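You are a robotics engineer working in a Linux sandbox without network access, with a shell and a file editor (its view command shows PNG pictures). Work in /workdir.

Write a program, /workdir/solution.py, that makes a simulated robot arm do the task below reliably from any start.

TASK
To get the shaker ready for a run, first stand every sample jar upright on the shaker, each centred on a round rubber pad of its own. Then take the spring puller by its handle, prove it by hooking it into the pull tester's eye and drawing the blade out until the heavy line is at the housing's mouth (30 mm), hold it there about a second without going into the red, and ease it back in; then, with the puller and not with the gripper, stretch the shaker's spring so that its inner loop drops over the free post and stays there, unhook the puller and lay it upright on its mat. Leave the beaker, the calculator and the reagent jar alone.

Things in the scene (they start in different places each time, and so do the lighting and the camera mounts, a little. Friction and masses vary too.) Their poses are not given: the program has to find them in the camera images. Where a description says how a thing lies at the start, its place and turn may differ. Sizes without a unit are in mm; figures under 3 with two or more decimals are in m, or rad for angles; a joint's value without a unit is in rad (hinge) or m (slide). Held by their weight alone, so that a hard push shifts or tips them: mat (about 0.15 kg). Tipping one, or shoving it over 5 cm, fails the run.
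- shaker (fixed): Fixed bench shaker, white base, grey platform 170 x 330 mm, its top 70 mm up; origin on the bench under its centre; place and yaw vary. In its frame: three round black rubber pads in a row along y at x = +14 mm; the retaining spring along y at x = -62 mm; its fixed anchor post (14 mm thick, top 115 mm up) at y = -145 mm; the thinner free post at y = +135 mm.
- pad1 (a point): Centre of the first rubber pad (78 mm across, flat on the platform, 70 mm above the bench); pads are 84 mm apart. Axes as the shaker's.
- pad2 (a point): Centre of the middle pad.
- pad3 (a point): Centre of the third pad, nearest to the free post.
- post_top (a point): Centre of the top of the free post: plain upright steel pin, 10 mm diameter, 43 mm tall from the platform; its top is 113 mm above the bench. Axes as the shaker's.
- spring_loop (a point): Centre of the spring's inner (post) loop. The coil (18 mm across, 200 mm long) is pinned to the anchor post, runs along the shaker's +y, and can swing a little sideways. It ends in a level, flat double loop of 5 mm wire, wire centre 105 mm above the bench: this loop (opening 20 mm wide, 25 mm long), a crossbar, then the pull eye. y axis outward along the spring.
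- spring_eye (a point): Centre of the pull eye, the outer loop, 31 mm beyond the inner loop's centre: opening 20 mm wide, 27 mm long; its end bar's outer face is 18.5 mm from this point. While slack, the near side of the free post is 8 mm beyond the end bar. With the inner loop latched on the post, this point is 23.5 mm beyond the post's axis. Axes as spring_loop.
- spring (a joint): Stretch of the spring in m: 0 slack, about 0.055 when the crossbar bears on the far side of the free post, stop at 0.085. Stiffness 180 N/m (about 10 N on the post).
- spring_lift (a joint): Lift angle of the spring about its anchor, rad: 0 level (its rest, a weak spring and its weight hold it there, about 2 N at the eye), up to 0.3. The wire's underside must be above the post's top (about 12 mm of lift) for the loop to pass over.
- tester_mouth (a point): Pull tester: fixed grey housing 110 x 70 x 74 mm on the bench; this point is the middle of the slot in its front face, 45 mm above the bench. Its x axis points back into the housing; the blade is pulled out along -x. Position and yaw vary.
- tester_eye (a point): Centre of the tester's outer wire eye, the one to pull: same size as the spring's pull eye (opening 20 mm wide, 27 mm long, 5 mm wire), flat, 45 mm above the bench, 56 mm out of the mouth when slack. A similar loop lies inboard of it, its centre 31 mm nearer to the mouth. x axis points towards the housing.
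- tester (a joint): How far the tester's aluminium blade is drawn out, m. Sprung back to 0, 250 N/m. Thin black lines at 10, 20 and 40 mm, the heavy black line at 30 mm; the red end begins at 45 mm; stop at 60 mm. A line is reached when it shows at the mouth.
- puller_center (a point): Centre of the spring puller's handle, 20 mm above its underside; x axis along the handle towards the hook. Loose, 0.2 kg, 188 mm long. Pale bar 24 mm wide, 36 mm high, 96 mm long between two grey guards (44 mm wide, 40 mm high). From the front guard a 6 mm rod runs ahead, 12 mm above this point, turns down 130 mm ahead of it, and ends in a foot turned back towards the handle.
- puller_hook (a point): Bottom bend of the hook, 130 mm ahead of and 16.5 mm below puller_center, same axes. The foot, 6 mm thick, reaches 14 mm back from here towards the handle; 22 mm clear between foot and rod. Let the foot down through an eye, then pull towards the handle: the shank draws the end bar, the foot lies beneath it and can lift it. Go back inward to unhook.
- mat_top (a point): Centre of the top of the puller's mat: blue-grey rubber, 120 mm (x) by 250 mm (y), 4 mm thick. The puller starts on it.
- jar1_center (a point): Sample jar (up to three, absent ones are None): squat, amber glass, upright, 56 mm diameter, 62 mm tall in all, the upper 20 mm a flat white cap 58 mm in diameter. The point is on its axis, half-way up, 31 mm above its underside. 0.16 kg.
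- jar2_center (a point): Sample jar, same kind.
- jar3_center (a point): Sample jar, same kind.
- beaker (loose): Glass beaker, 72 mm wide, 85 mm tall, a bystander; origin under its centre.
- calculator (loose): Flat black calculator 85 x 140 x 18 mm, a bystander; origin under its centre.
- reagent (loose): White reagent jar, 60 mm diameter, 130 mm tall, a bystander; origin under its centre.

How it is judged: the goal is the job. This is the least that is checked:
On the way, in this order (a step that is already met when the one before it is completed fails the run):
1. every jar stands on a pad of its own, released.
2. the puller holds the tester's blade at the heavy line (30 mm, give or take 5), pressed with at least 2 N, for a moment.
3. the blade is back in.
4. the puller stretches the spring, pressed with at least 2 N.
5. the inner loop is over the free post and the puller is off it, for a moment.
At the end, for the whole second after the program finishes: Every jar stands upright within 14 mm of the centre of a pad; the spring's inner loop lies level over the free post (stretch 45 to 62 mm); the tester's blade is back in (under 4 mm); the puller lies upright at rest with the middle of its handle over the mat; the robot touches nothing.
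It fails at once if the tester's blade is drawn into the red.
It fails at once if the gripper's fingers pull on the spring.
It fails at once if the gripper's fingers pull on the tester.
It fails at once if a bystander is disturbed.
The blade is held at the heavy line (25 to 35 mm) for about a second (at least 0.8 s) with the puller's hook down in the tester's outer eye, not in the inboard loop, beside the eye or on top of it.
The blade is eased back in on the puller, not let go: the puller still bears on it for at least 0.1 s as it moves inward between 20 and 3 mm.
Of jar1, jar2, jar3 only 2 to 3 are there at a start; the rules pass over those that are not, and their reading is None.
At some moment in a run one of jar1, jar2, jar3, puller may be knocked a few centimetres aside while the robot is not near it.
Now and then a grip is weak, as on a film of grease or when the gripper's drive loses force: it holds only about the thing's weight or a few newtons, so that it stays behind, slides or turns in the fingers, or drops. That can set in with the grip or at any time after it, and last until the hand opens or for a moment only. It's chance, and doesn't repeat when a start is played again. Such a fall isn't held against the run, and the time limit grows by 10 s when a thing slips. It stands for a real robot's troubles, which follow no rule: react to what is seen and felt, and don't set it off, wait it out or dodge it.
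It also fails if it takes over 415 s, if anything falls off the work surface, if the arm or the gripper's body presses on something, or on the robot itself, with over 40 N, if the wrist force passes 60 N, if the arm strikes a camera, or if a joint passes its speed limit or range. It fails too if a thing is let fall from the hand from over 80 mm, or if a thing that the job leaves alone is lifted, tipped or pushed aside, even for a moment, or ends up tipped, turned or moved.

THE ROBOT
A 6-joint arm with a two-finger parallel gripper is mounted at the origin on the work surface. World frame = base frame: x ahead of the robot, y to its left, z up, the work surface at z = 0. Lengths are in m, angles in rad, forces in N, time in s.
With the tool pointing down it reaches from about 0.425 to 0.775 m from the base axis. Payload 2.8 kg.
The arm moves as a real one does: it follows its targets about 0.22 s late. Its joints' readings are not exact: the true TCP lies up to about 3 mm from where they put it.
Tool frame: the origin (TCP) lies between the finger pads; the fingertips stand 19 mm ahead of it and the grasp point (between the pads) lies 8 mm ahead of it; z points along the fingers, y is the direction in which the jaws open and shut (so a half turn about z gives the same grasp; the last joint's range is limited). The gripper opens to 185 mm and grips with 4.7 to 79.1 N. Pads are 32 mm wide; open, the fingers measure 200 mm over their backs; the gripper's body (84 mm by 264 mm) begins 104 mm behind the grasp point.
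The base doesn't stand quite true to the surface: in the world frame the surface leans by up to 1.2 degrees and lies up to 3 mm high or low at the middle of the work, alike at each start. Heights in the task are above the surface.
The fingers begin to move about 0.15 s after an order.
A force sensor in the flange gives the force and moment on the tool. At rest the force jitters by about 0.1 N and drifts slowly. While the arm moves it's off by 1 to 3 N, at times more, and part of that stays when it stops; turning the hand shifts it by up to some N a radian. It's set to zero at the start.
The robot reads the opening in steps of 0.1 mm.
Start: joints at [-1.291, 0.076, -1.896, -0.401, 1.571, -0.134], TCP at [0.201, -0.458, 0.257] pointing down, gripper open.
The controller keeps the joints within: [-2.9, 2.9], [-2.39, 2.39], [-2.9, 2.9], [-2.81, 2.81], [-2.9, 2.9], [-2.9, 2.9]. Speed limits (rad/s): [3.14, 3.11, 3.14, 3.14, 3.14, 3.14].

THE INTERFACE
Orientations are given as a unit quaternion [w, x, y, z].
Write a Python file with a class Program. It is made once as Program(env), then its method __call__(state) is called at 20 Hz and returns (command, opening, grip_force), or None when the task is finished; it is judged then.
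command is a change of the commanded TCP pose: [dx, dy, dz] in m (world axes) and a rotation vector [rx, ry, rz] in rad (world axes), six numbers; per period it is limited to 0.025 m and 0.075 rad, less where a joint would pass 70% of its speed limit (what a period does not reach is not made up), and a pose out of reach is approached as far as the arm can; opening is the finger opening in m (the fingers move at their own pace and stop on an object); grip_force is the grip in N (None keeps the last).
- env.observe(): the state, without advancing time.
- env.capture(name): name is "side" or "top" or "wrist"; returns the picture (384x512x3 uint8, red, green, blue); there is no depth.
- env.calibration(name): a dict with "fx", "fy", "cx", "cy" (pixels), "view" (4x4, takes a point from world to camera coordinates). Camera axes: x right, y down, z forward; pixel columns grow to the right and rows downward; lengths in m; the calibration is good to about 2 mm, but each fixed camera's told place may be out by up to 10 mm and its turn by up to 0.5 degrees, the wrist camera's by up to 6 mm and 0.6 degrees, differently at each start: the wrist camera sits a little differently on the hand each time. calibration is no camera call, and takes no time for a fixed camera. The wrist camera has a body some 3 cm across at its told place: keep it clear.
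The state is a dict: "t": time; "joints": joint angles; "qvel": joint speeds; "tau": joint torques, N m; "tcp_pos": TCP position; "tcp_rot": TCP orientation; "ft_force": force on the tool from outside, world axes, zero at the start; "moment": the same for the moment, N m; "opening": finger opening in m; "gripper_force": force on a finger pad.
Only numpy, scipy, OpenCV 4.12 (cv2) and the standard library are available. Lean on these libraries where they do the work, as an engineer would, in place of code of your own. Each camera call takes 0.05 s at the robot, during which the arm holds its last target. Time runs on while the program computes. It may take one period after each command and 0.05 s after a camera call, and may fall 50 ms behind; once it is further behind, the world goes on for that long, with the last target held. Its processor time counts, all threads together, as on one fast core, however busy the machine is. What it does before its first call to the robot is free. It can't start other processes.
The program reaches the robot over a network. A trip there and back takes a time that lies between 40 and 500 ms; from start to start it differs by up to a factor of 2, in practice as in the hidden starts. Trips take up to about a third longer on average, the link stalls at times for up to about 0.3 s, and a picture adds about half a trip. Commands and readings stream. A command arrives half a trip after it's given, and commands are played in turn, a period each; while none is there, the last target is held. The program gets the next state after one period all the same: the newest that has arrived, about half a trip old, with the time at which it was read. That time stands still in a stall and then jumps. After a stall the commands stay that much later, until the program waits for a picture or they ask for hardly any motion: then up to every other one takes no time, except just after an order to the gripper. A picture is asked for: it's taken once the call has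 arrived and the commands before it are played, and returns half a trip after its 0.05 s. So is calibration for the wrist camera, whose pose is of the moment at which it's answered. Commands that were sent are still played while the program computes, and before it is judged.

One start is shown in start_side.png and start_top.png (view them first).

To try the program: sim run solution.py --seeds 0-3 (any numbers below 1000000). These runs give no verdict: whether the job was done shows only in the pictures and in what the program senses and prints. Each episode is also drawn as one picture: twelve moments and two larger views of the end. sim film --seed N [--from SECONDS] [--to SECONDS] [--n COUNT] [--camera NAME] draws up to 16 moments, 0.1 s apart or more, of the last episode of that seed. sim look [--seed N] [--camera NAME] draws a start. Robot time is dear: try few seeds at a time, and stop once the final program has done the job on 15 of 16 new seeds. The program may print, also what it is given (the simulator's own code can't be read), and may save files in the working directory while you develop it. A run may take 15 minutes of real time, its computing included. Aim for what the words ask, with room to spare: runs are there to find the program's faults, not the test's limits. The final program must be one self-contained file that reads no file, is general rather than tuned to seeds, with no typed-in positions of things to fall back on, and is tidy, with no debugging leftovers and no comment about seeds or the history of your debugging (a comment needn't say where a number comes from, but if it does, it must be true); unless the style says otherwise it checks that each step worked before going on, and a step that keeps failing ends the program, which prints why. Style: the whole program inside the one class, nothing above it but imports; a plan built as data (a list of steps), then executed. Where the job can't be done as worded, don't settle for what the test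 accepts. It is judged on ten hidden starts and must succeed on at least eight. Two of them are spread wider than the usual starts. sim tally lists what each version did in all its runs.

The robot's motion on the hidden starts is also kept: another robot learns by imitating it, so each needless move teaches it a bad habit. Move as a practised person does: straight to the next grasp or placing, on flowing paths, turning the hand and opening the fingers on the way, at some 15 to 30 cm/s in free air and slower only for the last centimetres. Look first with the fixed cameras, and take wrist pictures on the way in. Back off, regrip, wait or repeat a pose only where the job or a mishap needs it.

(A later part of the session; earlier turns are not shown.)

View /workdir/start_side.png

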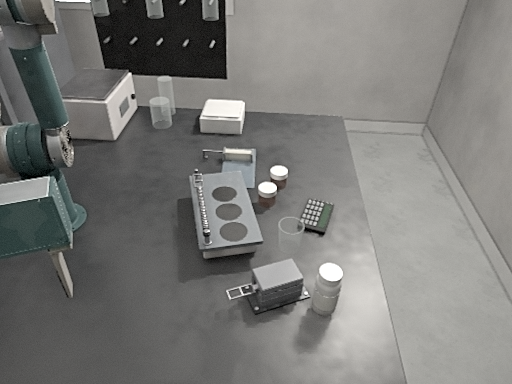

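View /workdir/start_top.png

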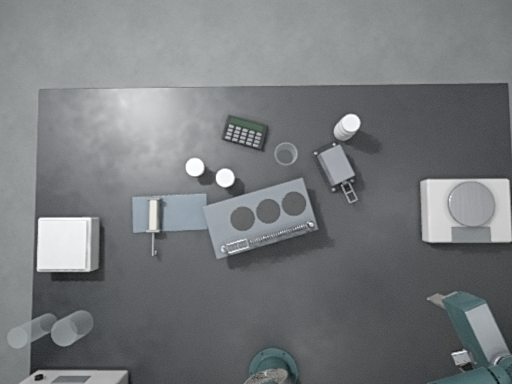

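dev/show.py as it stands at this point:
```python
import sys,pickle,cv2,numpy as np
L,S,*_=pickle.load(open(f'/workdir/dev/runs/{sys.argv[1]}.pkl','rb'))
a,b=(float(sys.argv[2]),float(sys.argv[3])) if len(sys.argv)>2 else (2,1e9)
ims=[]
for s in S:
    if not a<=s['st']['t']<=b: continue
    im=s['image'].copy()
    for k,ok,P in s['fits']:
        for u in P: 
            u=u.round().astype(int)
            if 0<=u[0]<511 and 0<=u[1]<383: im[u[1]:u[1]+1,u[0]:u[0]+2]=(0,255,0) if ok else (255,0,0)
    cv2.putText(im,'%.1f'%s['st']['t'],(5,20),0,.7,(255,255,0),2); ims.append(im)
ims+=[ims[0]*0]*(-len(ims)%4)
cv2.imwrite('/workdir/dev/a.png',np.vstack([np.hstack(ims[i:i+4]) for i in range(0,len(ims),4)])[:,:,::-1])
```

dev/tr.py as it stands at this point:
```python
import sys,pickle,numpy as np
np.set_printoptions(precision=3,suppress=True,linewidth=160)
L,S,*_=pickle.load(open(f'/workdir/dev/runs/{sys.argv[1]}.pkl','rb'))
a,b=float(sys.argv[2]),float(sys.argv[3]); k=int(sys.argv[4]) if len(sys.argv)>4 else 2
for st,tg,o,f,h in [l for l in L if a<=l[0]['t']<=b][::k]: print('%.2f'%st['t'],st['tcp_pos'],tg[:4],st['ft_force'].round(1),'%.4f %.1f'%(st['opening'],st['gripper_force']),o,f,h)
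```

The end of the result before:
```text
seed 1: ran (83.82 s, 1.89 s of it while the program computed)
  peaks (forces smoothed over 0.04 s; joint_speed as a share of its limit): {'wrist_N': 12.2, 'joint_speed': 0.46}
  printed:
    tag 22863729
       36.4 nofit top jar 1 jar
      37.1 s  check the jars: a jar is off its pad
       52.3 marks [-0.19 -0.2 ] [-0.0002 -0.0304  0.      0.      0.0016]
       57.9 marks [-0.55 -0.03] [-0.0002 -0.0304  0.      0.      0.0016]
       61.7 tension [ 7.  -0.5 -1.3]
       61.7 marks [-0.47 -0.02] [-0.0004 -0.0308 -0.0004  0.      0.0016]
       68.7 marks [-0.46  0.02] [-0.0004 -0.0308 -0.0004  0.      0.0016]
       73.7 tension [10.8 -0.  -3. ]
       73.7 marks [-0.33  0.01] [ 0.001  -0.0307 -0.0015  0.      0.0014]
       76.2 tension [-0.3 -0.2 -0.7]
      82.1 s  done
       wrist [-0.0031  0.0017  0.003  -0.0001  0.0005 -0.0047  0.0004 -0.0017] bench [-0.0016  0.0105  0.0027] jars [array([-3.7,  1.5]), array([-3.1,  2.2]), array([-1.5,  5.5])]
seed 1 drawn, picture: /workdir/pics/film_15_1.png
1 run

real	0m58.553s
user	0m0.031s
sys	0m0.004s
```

View /workdir/pics/film_15_1.png

```bash
cd /workdir; python3 dev/show.py 22863729; python3 dev/tr.py 22863729 57.8 65 3;  python3 dev/tr.py 22863729 68.7 78 3
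```

View /workdir/dev/a.png

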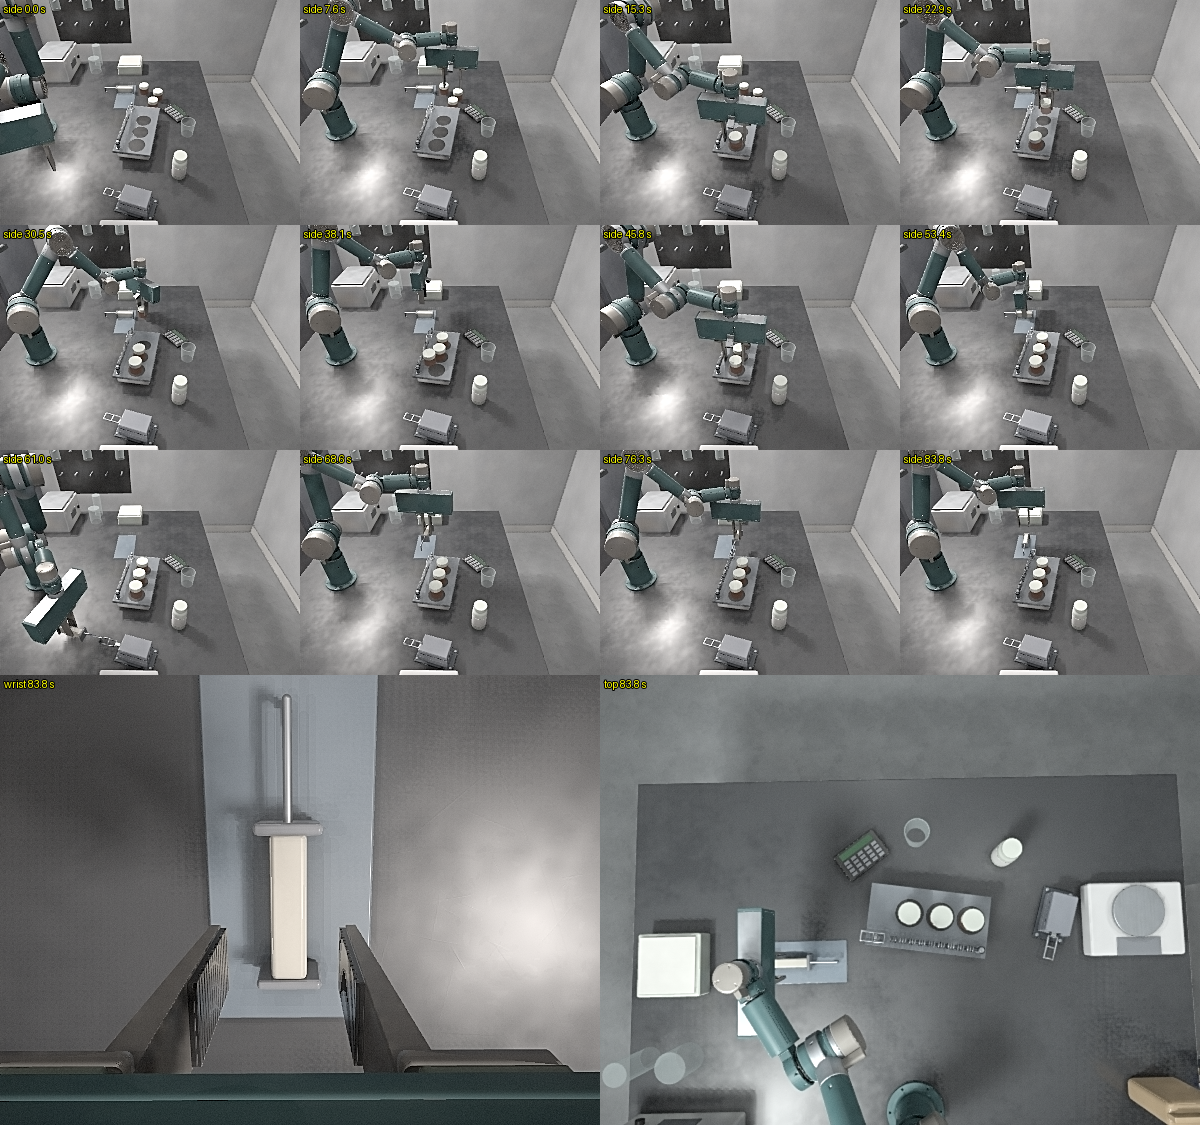

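```text
57.92 [ 0.358 -0.336  0.147] [ 0.357 -0.337  0.145 -0.274] [ 2.5  5.5 -1.9] 0.0239 50.0 0.0 50.0 puller
58.01 [ 0.358 -0.336  0.147] [ 0.348 -0.339  0.135 -0.276] [ 2.2  5.4 -2. ] 0.0239 50.0 0.0 50.0 puller
58.23 [ 0.358 -0.337  0.147] [ 0.333 -0.343  0.119 -0.279] [ 2.1  5.3 -1.9] 0.0239 50.0 0.0 50.0 puller
58.37 [ 0.358 -0.337  0.147] [ 0.319 -0.347  0.103 -0.282] [ 2.4  5.4 -1.5] 0.0239 50.0 0.0 50.0 puller
58.56 [ 0.358 -0.337  0.147] [ 0.31  -0.349  0.091 -0.284] [ 2.3  5.3 -1.8] 0.0239 50.0 0.0 50.0 puller
58.71 [ 0.358 -0.338  0.147] [ 0.309 -0.349  0.084 -0.284] [ 3.2  5.1 -2.2] 0.0239 50.0 0.0 50.0 puller
58.83 [ 0.355 -0.341  0.145] [ 0.309 -0.349  0.077 -0.284] [ 4.1  5.2 -1.5] 0.0239 50.0 0.0 50.0 puller
58.98 [ 0.343 -0.343  0.13 ] [ 0.309 -0.349  0.07  -0.284] [ 2.5  4.9 -2.5] 0.0239 50.0 0.0 50.0 puller
59.15 [ 0.327 -0.347  0.113] [ 0.309 -0.349  0.064 -0.284] [ 3.1  5.1 -1.9] 0.0239 50.0 0.0 50.0 puller
59.31 [ 0.315 -0.35   0.098] [ 0.308 -0.349  0.057 -0.284] [ 2.7  4.9 -2.4] 0.0239 50.0 0.0 50.0 puller
59.47 [ 0.311 -0.351  0.089] [ 0.304 -0.347  0.055 -0.284] [ 2.9  4.2 -1.8] 0.0239 50.0 0.0 50.0 puller
59.53 [ 0.31  -0.351  0.085] [ 0.298 -0.346  0.055 -0.284] [ 2.7  4.7 -1.9] 0.0239 50.0 0.0 50.0 puller
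59.68 [ 0.309 -0.35   0.078] [ 0.292 -0.344  0.055 -0.284] [ 2.3  5.5 -1.8] 0.0239 50.0 0.0 50.0 puller
59.92 [ 0.309 -0.349  0.067] [ 0.285 -0.342  0.055 -0.284] [ 3.   4.2 -1.9] 0.0239 50.0 0.0 50.0 puller
60.08 [ 0.308 -0.349  0.06 ] [ 0.279 -0.34   0.055 -0.284] [ 2.2  4.7 -2.1] 0.0239 50.0 0.0 50.0 puller
60.19 [ 0.306 -0.348  0.057] [ 0.273 -0.338  0.055 -0.284] [ 2.7  4.3 -2. ] 0.0239 50.0 0.0 50.0 puller
60.38 [ 0.3   -0.346  0.055] [ 0.267 -0.336  0.055 -0.284] [ 3.   4.2 -2. ] 0.0239 50.0 0.0 50.0 puller
60.51 [ 0.294 -0.344  0.054] [ 0.264 -0.336  0.055 -0.284] [ 2.4  4.  -2.9] 0.0239 50.0 0.0 50.0 puller
60.66 [ 0.288 -0.343  0.055] [ 0.264 -0.336  0.055 -0.284] [ 4.   4.9 -2.3] 0.0239 50.0 0.0 50.0 puller
60.82 [ 0.282 -0.341  0.055] [ 0.264 -0.336  0.055 -0.284] [ 4.8  3.3 -2.7] 0.0239 50.0 0.0 50.0 puller
60.91 [ 0.278 -0.34   0.056] [ 0.264 -0.336  0.055 -0.284] [ 6.3  3.8 -3.1] 0.0239 50.0 0.0 50.0 puller
61.87 [ 0.265 -0.336  0.056] [ 0.266 -0.336  0.055 -0.284] [ 9.2  2.3 -3.3] 0.0239 50.0 0.0 50.0 puller
61.95 [ 0.265 -0.336  0.056] [ 0.269 -0.337  0.055 -0.284] [ 9.2  2.3 -3.4] 0.0239 50.0 0.0 50.0 puller
62.10 [ 0.265 -0.336  0.056] [ 0.272 -0.338  0.055 -0.284] [ 9.2  2.5 -3.2] 0.0239 50.0 0.0 50.0 puller
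62.20 [ 0.265 -0.336  0.056] [ 0.276 -0.339  0.055 -0.284] [ 9.1  2.3 -3.2] 0.0239 50.0 0.0 50.0 puller
62.34 [ 0.265 -0.336  0.056] [ 0.279 -0.34   0.055 -0.284] [ 9.1  2.5 -3.2] 0.0239 50.0 0.0 50.0 puller
62.49 [ 0.265 -0.336  0.056] [ 0.283 -0.34   0.055 -0.284] [ 9.1  2.4 -3.1] 0.0239 50.0 0.0 50.0 puller
62.76 [ 0.267 -0.337  0.057] [ 0.286 -0.341  0.055 -0.284] [ 8.8  3.2 -3.9] 0.0239 50.0 0.0 50.0 puller
62.91 [ 0.27  -0.339  0.058] [ 0.29  -0.342  0.055 -0.284] [ 7.8  3.9 -3.5] 0.0239 50.0 0.0 50.0 puller
63.05 [ 0.274 -0.34   0.057] [ 0.294 -0.343  0.055 -0.284] [ 6.6  3.5 -2.2] 0.0239 50.0 0.0 50.0 puller
63.21 [ 0.278 -0.341  0.057] [ 0.299 -0.345  0.055 -0.284] [ 5.9  3.4 -1.5] 0.0239 50.0 0.0 50.0 puller
63.38 [ 0.283 -0.341  0.056] [ 0.305 -0.346  0.055 -0.284] [ 4.1  3.4 -1.6] 0.0239 50.0 0.0 50.0 puller
63.52 [ 0.286 -0.342  0.055] [ 0.308 -0.347  0.055 -0.284] [ 4.   3.7 -2.1] 0.0239 50.0 0.0 50.0 puller
63.67 [ 0.29  -0.342  0.055] [ 0.308 -0.347  0.055 -0.284] [ 2.5  4.3 -1.7] 0.0239 50.0 0.0 50.0 puller
63.81 [ 0.294 -0.344  0.055] [ 0.308 -0.348  0.058 -0.284] [ 2.5  5.5 -1.9] 0.0239 50.0 0.0 50.0 puller
63.98 [ 0.299 -0.345  0.055] [ 0.308 -0.348  0.067 -0.284] [ 1.8  4.7 -2. ] 0.0239 50.0 0.0 50.0 puller
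64.11 [ 0.304 -0.347  0.055] [ 0.308 -0.348  0.076 -0.284] [ 2.7  5.3 -1.9] 0.0239 50.0 0.0 50.0 puller
64.22 [ 0.306 -0.347  0.055] [ 0.308 -0.348  0.084 -0.284] [ 2.1  4.4 -1.7] 0.0239 50.0 0.0 50.0 puller
64.43 [ 0.308 -0.347  0.055] [ 0.308 -0.348  0.087 -0.284] [ 2.1  4.1 -1.3] 0.0239 50.0 0.0 50.0 puller
64.51 [ 0.307 -0.347  0.055] [ 0.308 -0.348  0.088 -0.284] [ 2.5  4.2 -2.3] 0.0239 50.0 0.0 50.0 puller
64.62 [ 0.307 -0.347  0.059] [ 0.308 -0.348  0.094 -0.284] [ 2.6  4.8 -2.2] 0.0239 50.0 0.0 50.0 puller
64.88 [ 0.308 -0.348  0.076] [ 0.308 -0.348  0.11  -0.284] [ 3.6  4.4 -1.7] 0.0239 50.0 0.0 50.0 puller
64.97 [ 0.308 -0.349  0.081] [ 0.308 -0.348  0.132 -0.284] [ 3.   5.2 -1.9] 0.0239 50.0 0.0 50.0 puller
68.78 [0.463 0.145 0.213] [ 0.464  0.146  0.211 -1.71 ] [-3.3 -1.4 -2. ] 0.0239 50.0 0.0 50.0 puller
68.90 [0.463 0.145 0.213] [ 0.471  0.156  0.2   -1.709] [-3.3 -1.6 -2. ] 0.0239 50.0 0.0 50.0 puller
69.01 [0.463 0.145 0.213] [ 0.48   0.169  0.184 -1.709] [-3.2 -1.6 -1.9] 0.0239 50.0 0.0 50.0 puller
69.22 [0.463 0.145 0.213] [ 0.49   0.182  0.169 -1.709] [-3.2 -1.7 -1.9] 0.0239 50.0 0.0 50.0 puller
69.37 [0.463 0.145 0.212] [ 0.495  0.188  0.158 -1.709] [-3.7 -2.4 -0.9] 0.0239 50.0 0.0 50.0 puller
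69.51 [0.466 0.149 0.207] [ 0.495  0.188  0.152 -1.709] [-4.  -1.  -1.6] 0.0239 50.0 0.0 50.0 puller
69.66 [0.473 0.158 0.197] [ 0.495  0.189  0.145 -1.709] [-3.9 -1.  -1.4] 0.0239 50.0 0.0 50.0 puller
69.82 [0.482 0.171 0.181] [ 0.495  0.189  0.138 -1.709] [-3.6 -0.1 -2.6] 0.0239 50.0 0.0 50.0 puller
69.93 [0.488 0.18  0.17 ] [ 0.495  0.189  0.132 -1.709] [-2.8 -0.1 -2. ] 0.0239 50.0 0.0 50.0 puller
70.08 [0.493 0.186 0.16 ] [ 0.495  0.189  0.125 -1.709] [-2.7 -1.1 -2.3] 0.0239 50.0 0.0 50.0 puller
70.25 [0.497 0.188 0.155] [ 0.495  0.19   0.121 -1.709] [-3.  -0.9 -1.4] 0.0239 50.0 0.0 50.0 puller
70.42 [0.496 0.188 0.146] [ 0.495  0.194  0.12  -1.709] [-3.3 -0.4 -1.9] 0.0239 50.0 0.0 50.0 puller
70.55 [0.495 0.188 0.139] [ 0.496  0.199  0.12  -1.709] [-2.2 -1.2 -1.9] 0.0239 50.0 0.0 50.0 puller
70.70 [0.495 0.188 0.133] [ 0.496  0.202  0.124 -1.709] [-3.1 -1.1 -2.4] 0.0239 50.0 0.0 50.0 puller
70.78 [0.495 0.188 0.129] [ 0.497  0.202  0.13  -1.709] [-2.5 -0.4 -1.5] 0.0239 50.0 0.0 50.0 puller
71.01 [0.495 0.191 0.122] [ 0.497  0.202  0.137 -1.709] [-2.9 -1.2 -1.9] 0.0239 50.0 0.0 50.0 puller
71.12 [0.494 0.193 0.12 ] [ 0.497  0.202  0.144 -1.709] [-2.9 -1.5 -1.7] 0.0239 50.0 0.0 50.0 puller
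71.28 [0.494 0.195 0.119] [ 0.497  0.203  0.151 -1.709] [-3.6 -1.8 -2.4] 0.0239 50.0 0.0 50.0 puller
71.42 [0.497 0.199 0.122] [ 0.498  0.21   0.153 -1.709] [-2.6 -1.1 -1.7] 0.0239 50.0 0.0 50.0 puller
71.58 [0.496 0.201 0.124] [ 0.499  0.218  0.153 -1.709] [-2.3 -1.3 -3.3] 0.0239 50.0 0.0 50.0 puller
71.75 [0.496 0.201 0.132] [ 0.5    0.227  0.153 -1.709] [-2.5 -1.4 -3.6] 0.0239 50.0 0.0 50.0 puller
71.90 [0.497 0.202 0.14 ] [ 0.502  0.236  0.153 -1.71 ] [-2.7 -1.2 -3.2] 0.0239 50.0 0.0 50.0 puller
72.04 [0.497 0.202 0.147] [ 0.503  0.245  0.153 -1.71 ] [-2.6 -1.4 -3.8] 0.0239 50.0 0.0 50.0 puller
72.17 [0.497 0.204 0.151] [ 0.504  0.254  0.153 -1.71 ] [-3.5 -1.9 -3.2] 0.0239 50.0 0.0 50.0 puller
72.34 [0.499 0.212 0.155] [ 0.505  0.262  0.153 -1.71 ] [-2.6 -4.1 -4.3] 0.0239 50.0 0.0 50.0 puller
72.49 [0.5   0.22  0.155] [ 0.506  0.267  0.153 -1.71 ] [-4.2 -4.4 -3.5] 0.0239 50.0 0.0 50.0 puller
72.62 [0.501 0.228 0.154] [ 0.506  0.267  0.153 -1.71 ] [-3.6 -6.1 -4.4] 0.0239 50.0 0.0 50.0 puller
72.80 [0.502 0.237 0.153] [ 0.506  0.267  0.153 -1.71 ] [-4.4 -7.4 -3.8] 0.0239 50.0 0.0 50.0 puller
72.89 [0.503 0.243 0.153] [ 0.506  0.267  0.153 -1.71 ] [-4.4 -9.  -4.3] 0.0239 50.0 0.0 50.0 puller
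73.87 [0.506 0.264 0.153] [ 0.506  0.267  0.15  -1.71 ] [ -4.3 -12.2  -5.1] 0.0239 50.0 0.0 50.0 puller
74.07 [0.506 0.264 0.153] [ 0.506  0.267  0.143 -1.71 ] [ -4.3 -12.2  -5. ] 0.0239 50.0 0.0 50.0 puller
74.17 [0.506 0.264 0.153] [ 0.506  0.267  0.136 -1.71 ] [ -4.4 -12.2  -5. ] 0.0239 50.0 0.0 50.0 puller
74.36 [0.506 0.264 0.153] [ 0.506  0.267  0.13  -1.71 ] [ -4.4 -12.1  -5.1] 0.0239 50.0 0.0 50.0 puller
74.49 [0.506 0.264 0.152] [ 0.506  0.267  0.123 -1.71 ] [ -4.9 -12.1  -4.7] 0.0239 50.0 0.0 50.0 puller
74.64 [0.508 0.265 0.15 ] [ 0.506  0.264  0.122 -1.71 ] [ -4.4 -12.3  -4.6] 0.0239 50.0 0.0 50.0 puller
74.78 [0.508 0.265 0.145] [ 0.505  0.259  0.122 -1.71 ] [ -4.5 -11.5  -4.1] 0.0239 50.0 0.0 50.0 puller
74.93 [0.508 0.265 0.138] [ 0.504  0.255  0.122 -1.71 ] [ -4.5 -11.4  -3.2] 0.0239 50.0 0.0 50.0 puller
75.08 [0.508 0.265 0.132] [ 0.504  0.251  0.122 -1.71 ] [ -4.6 -12.2  -3.5] 0.0239 50.0 0.0 50.0 puller
75.24 [0.507 0.265 0.126] [ 0.503  0.246  0.122 -1.71 ] [ -4.2 -11.8  -2.8] 0.0239 50.0 0.0 50.0 puller
75.34 [0.507 0.265 0.124] [ 0.503  0.244  0.122 -1.71 ] [ -4.5 -12.   -2.5] 0.0239 50.0 0.0 50.0 puller
75.55 [0.505 0.262 0.122] [ 0.503  0.244  0.122 -1.71 ] [ -3.9 -10.9  -1.2] 0.0239 50.0 0.0 50.0 puller
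75.71 [0.505 0.258 0.121] [ 0.503  0.244  0.122 -1.71 ] [-2.9 -1.1 -2.3] 0.0239 50.0 0.0 50.0 puller
75.86 [0.504 0.254 0.122] [ 0.503  0.244  0.122 -1.71 ] [-3.  -0.2 -2.9] 0.0239 50.0 0.0 50.0 puller
75.95 [0.503 0.251 0.122] [ 0.503  0.244  0.122 -1.71 ] [-2.4 -1.2 -2.4] 0.0239 50.0 0.0 50.0 puller
76.15 [0.503 0.245 0.122] [ 0.503  0.244  0.122 -1.71 ] [-3.2 -1.  -1.9] 0.0239 50.0 0.0 50.0 puller
76.29 [0.503 0.244 0.122] [ 0.503  0.244  0.122 -1.71 ] [-3.2 -0.9 -2.2] 0.0239 50.0 0.0 15.0 puller
76.42 [0.503 0.244 0.122] [ 0.503  0.244  0.126 -1.71 ] [-3.1 -0.9 -2.5] 0.0239 50.0 0.0 15.0 puller
76.61 [0.503 0.244 0.122] [ 0.503  0.244  0.133 -1.71 ] [-3.  -1.1 -2.4] 0.0239 50.0 0.0 15.0 puller
76.74 [0.503 0.244 0.122] [ 0.503  0.244  0.145 -1.71 ] [-3.  -0.9 -2.3] 0.0240 15.0 0.0 15.0 puller
76.89 [0.503 0.244 0.122] [ 0.501  0.246  0.16  -1.707] [-2.8 -1.  -2.2] 0.0240 15.0 0.0 15.0 puller
77.04 [0.503 0.244 0.123] [ 0.49   0.258  0.165 -1.688] [-2.9 -0.8 -2.1] 0.0240 15.0 0.0 15.0 puller
77.18 [0.503 0.244 0.124] [ 0.468  0.282  0.155 -1.651] [-2.5 -0.7 -1.9] 0.0240 15.0 0.0 15.0 puller
77.31 [0.501 0.243 0.126] [ 0.443  0.31   0.139 -1.607] [-3.2 -1.  -3.3] 0.0240 15.0 0.0 15.0 puller
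77.46 [0.502 0.243 0.135] [ 0.424  0.331  0.121 -1.575] [-3.  -0.7 -2.4] 0.0240 15.0 0.0 15.0 puller
77.64 [0.503 0.243 0.151] [ 0.417  0.339  0.102 -1.563] [-2.4 -1.7 -2. ] 0.0240 15.0 0.0 15.0 puller
77.78 [0.499 0.248 0.162] [ 0.417  0.339  0.081 -1.562] [-2.5 -3.1 -2.4] 0.0240 15.0 0.0 15.0 puller
77.89 [0.491 0.26  0.165] [ 0.417  0.34   0.064 -1.562] [-1.7 -1.4 -0.4] 0.0240 15.0 0.0 15.0 puller
```

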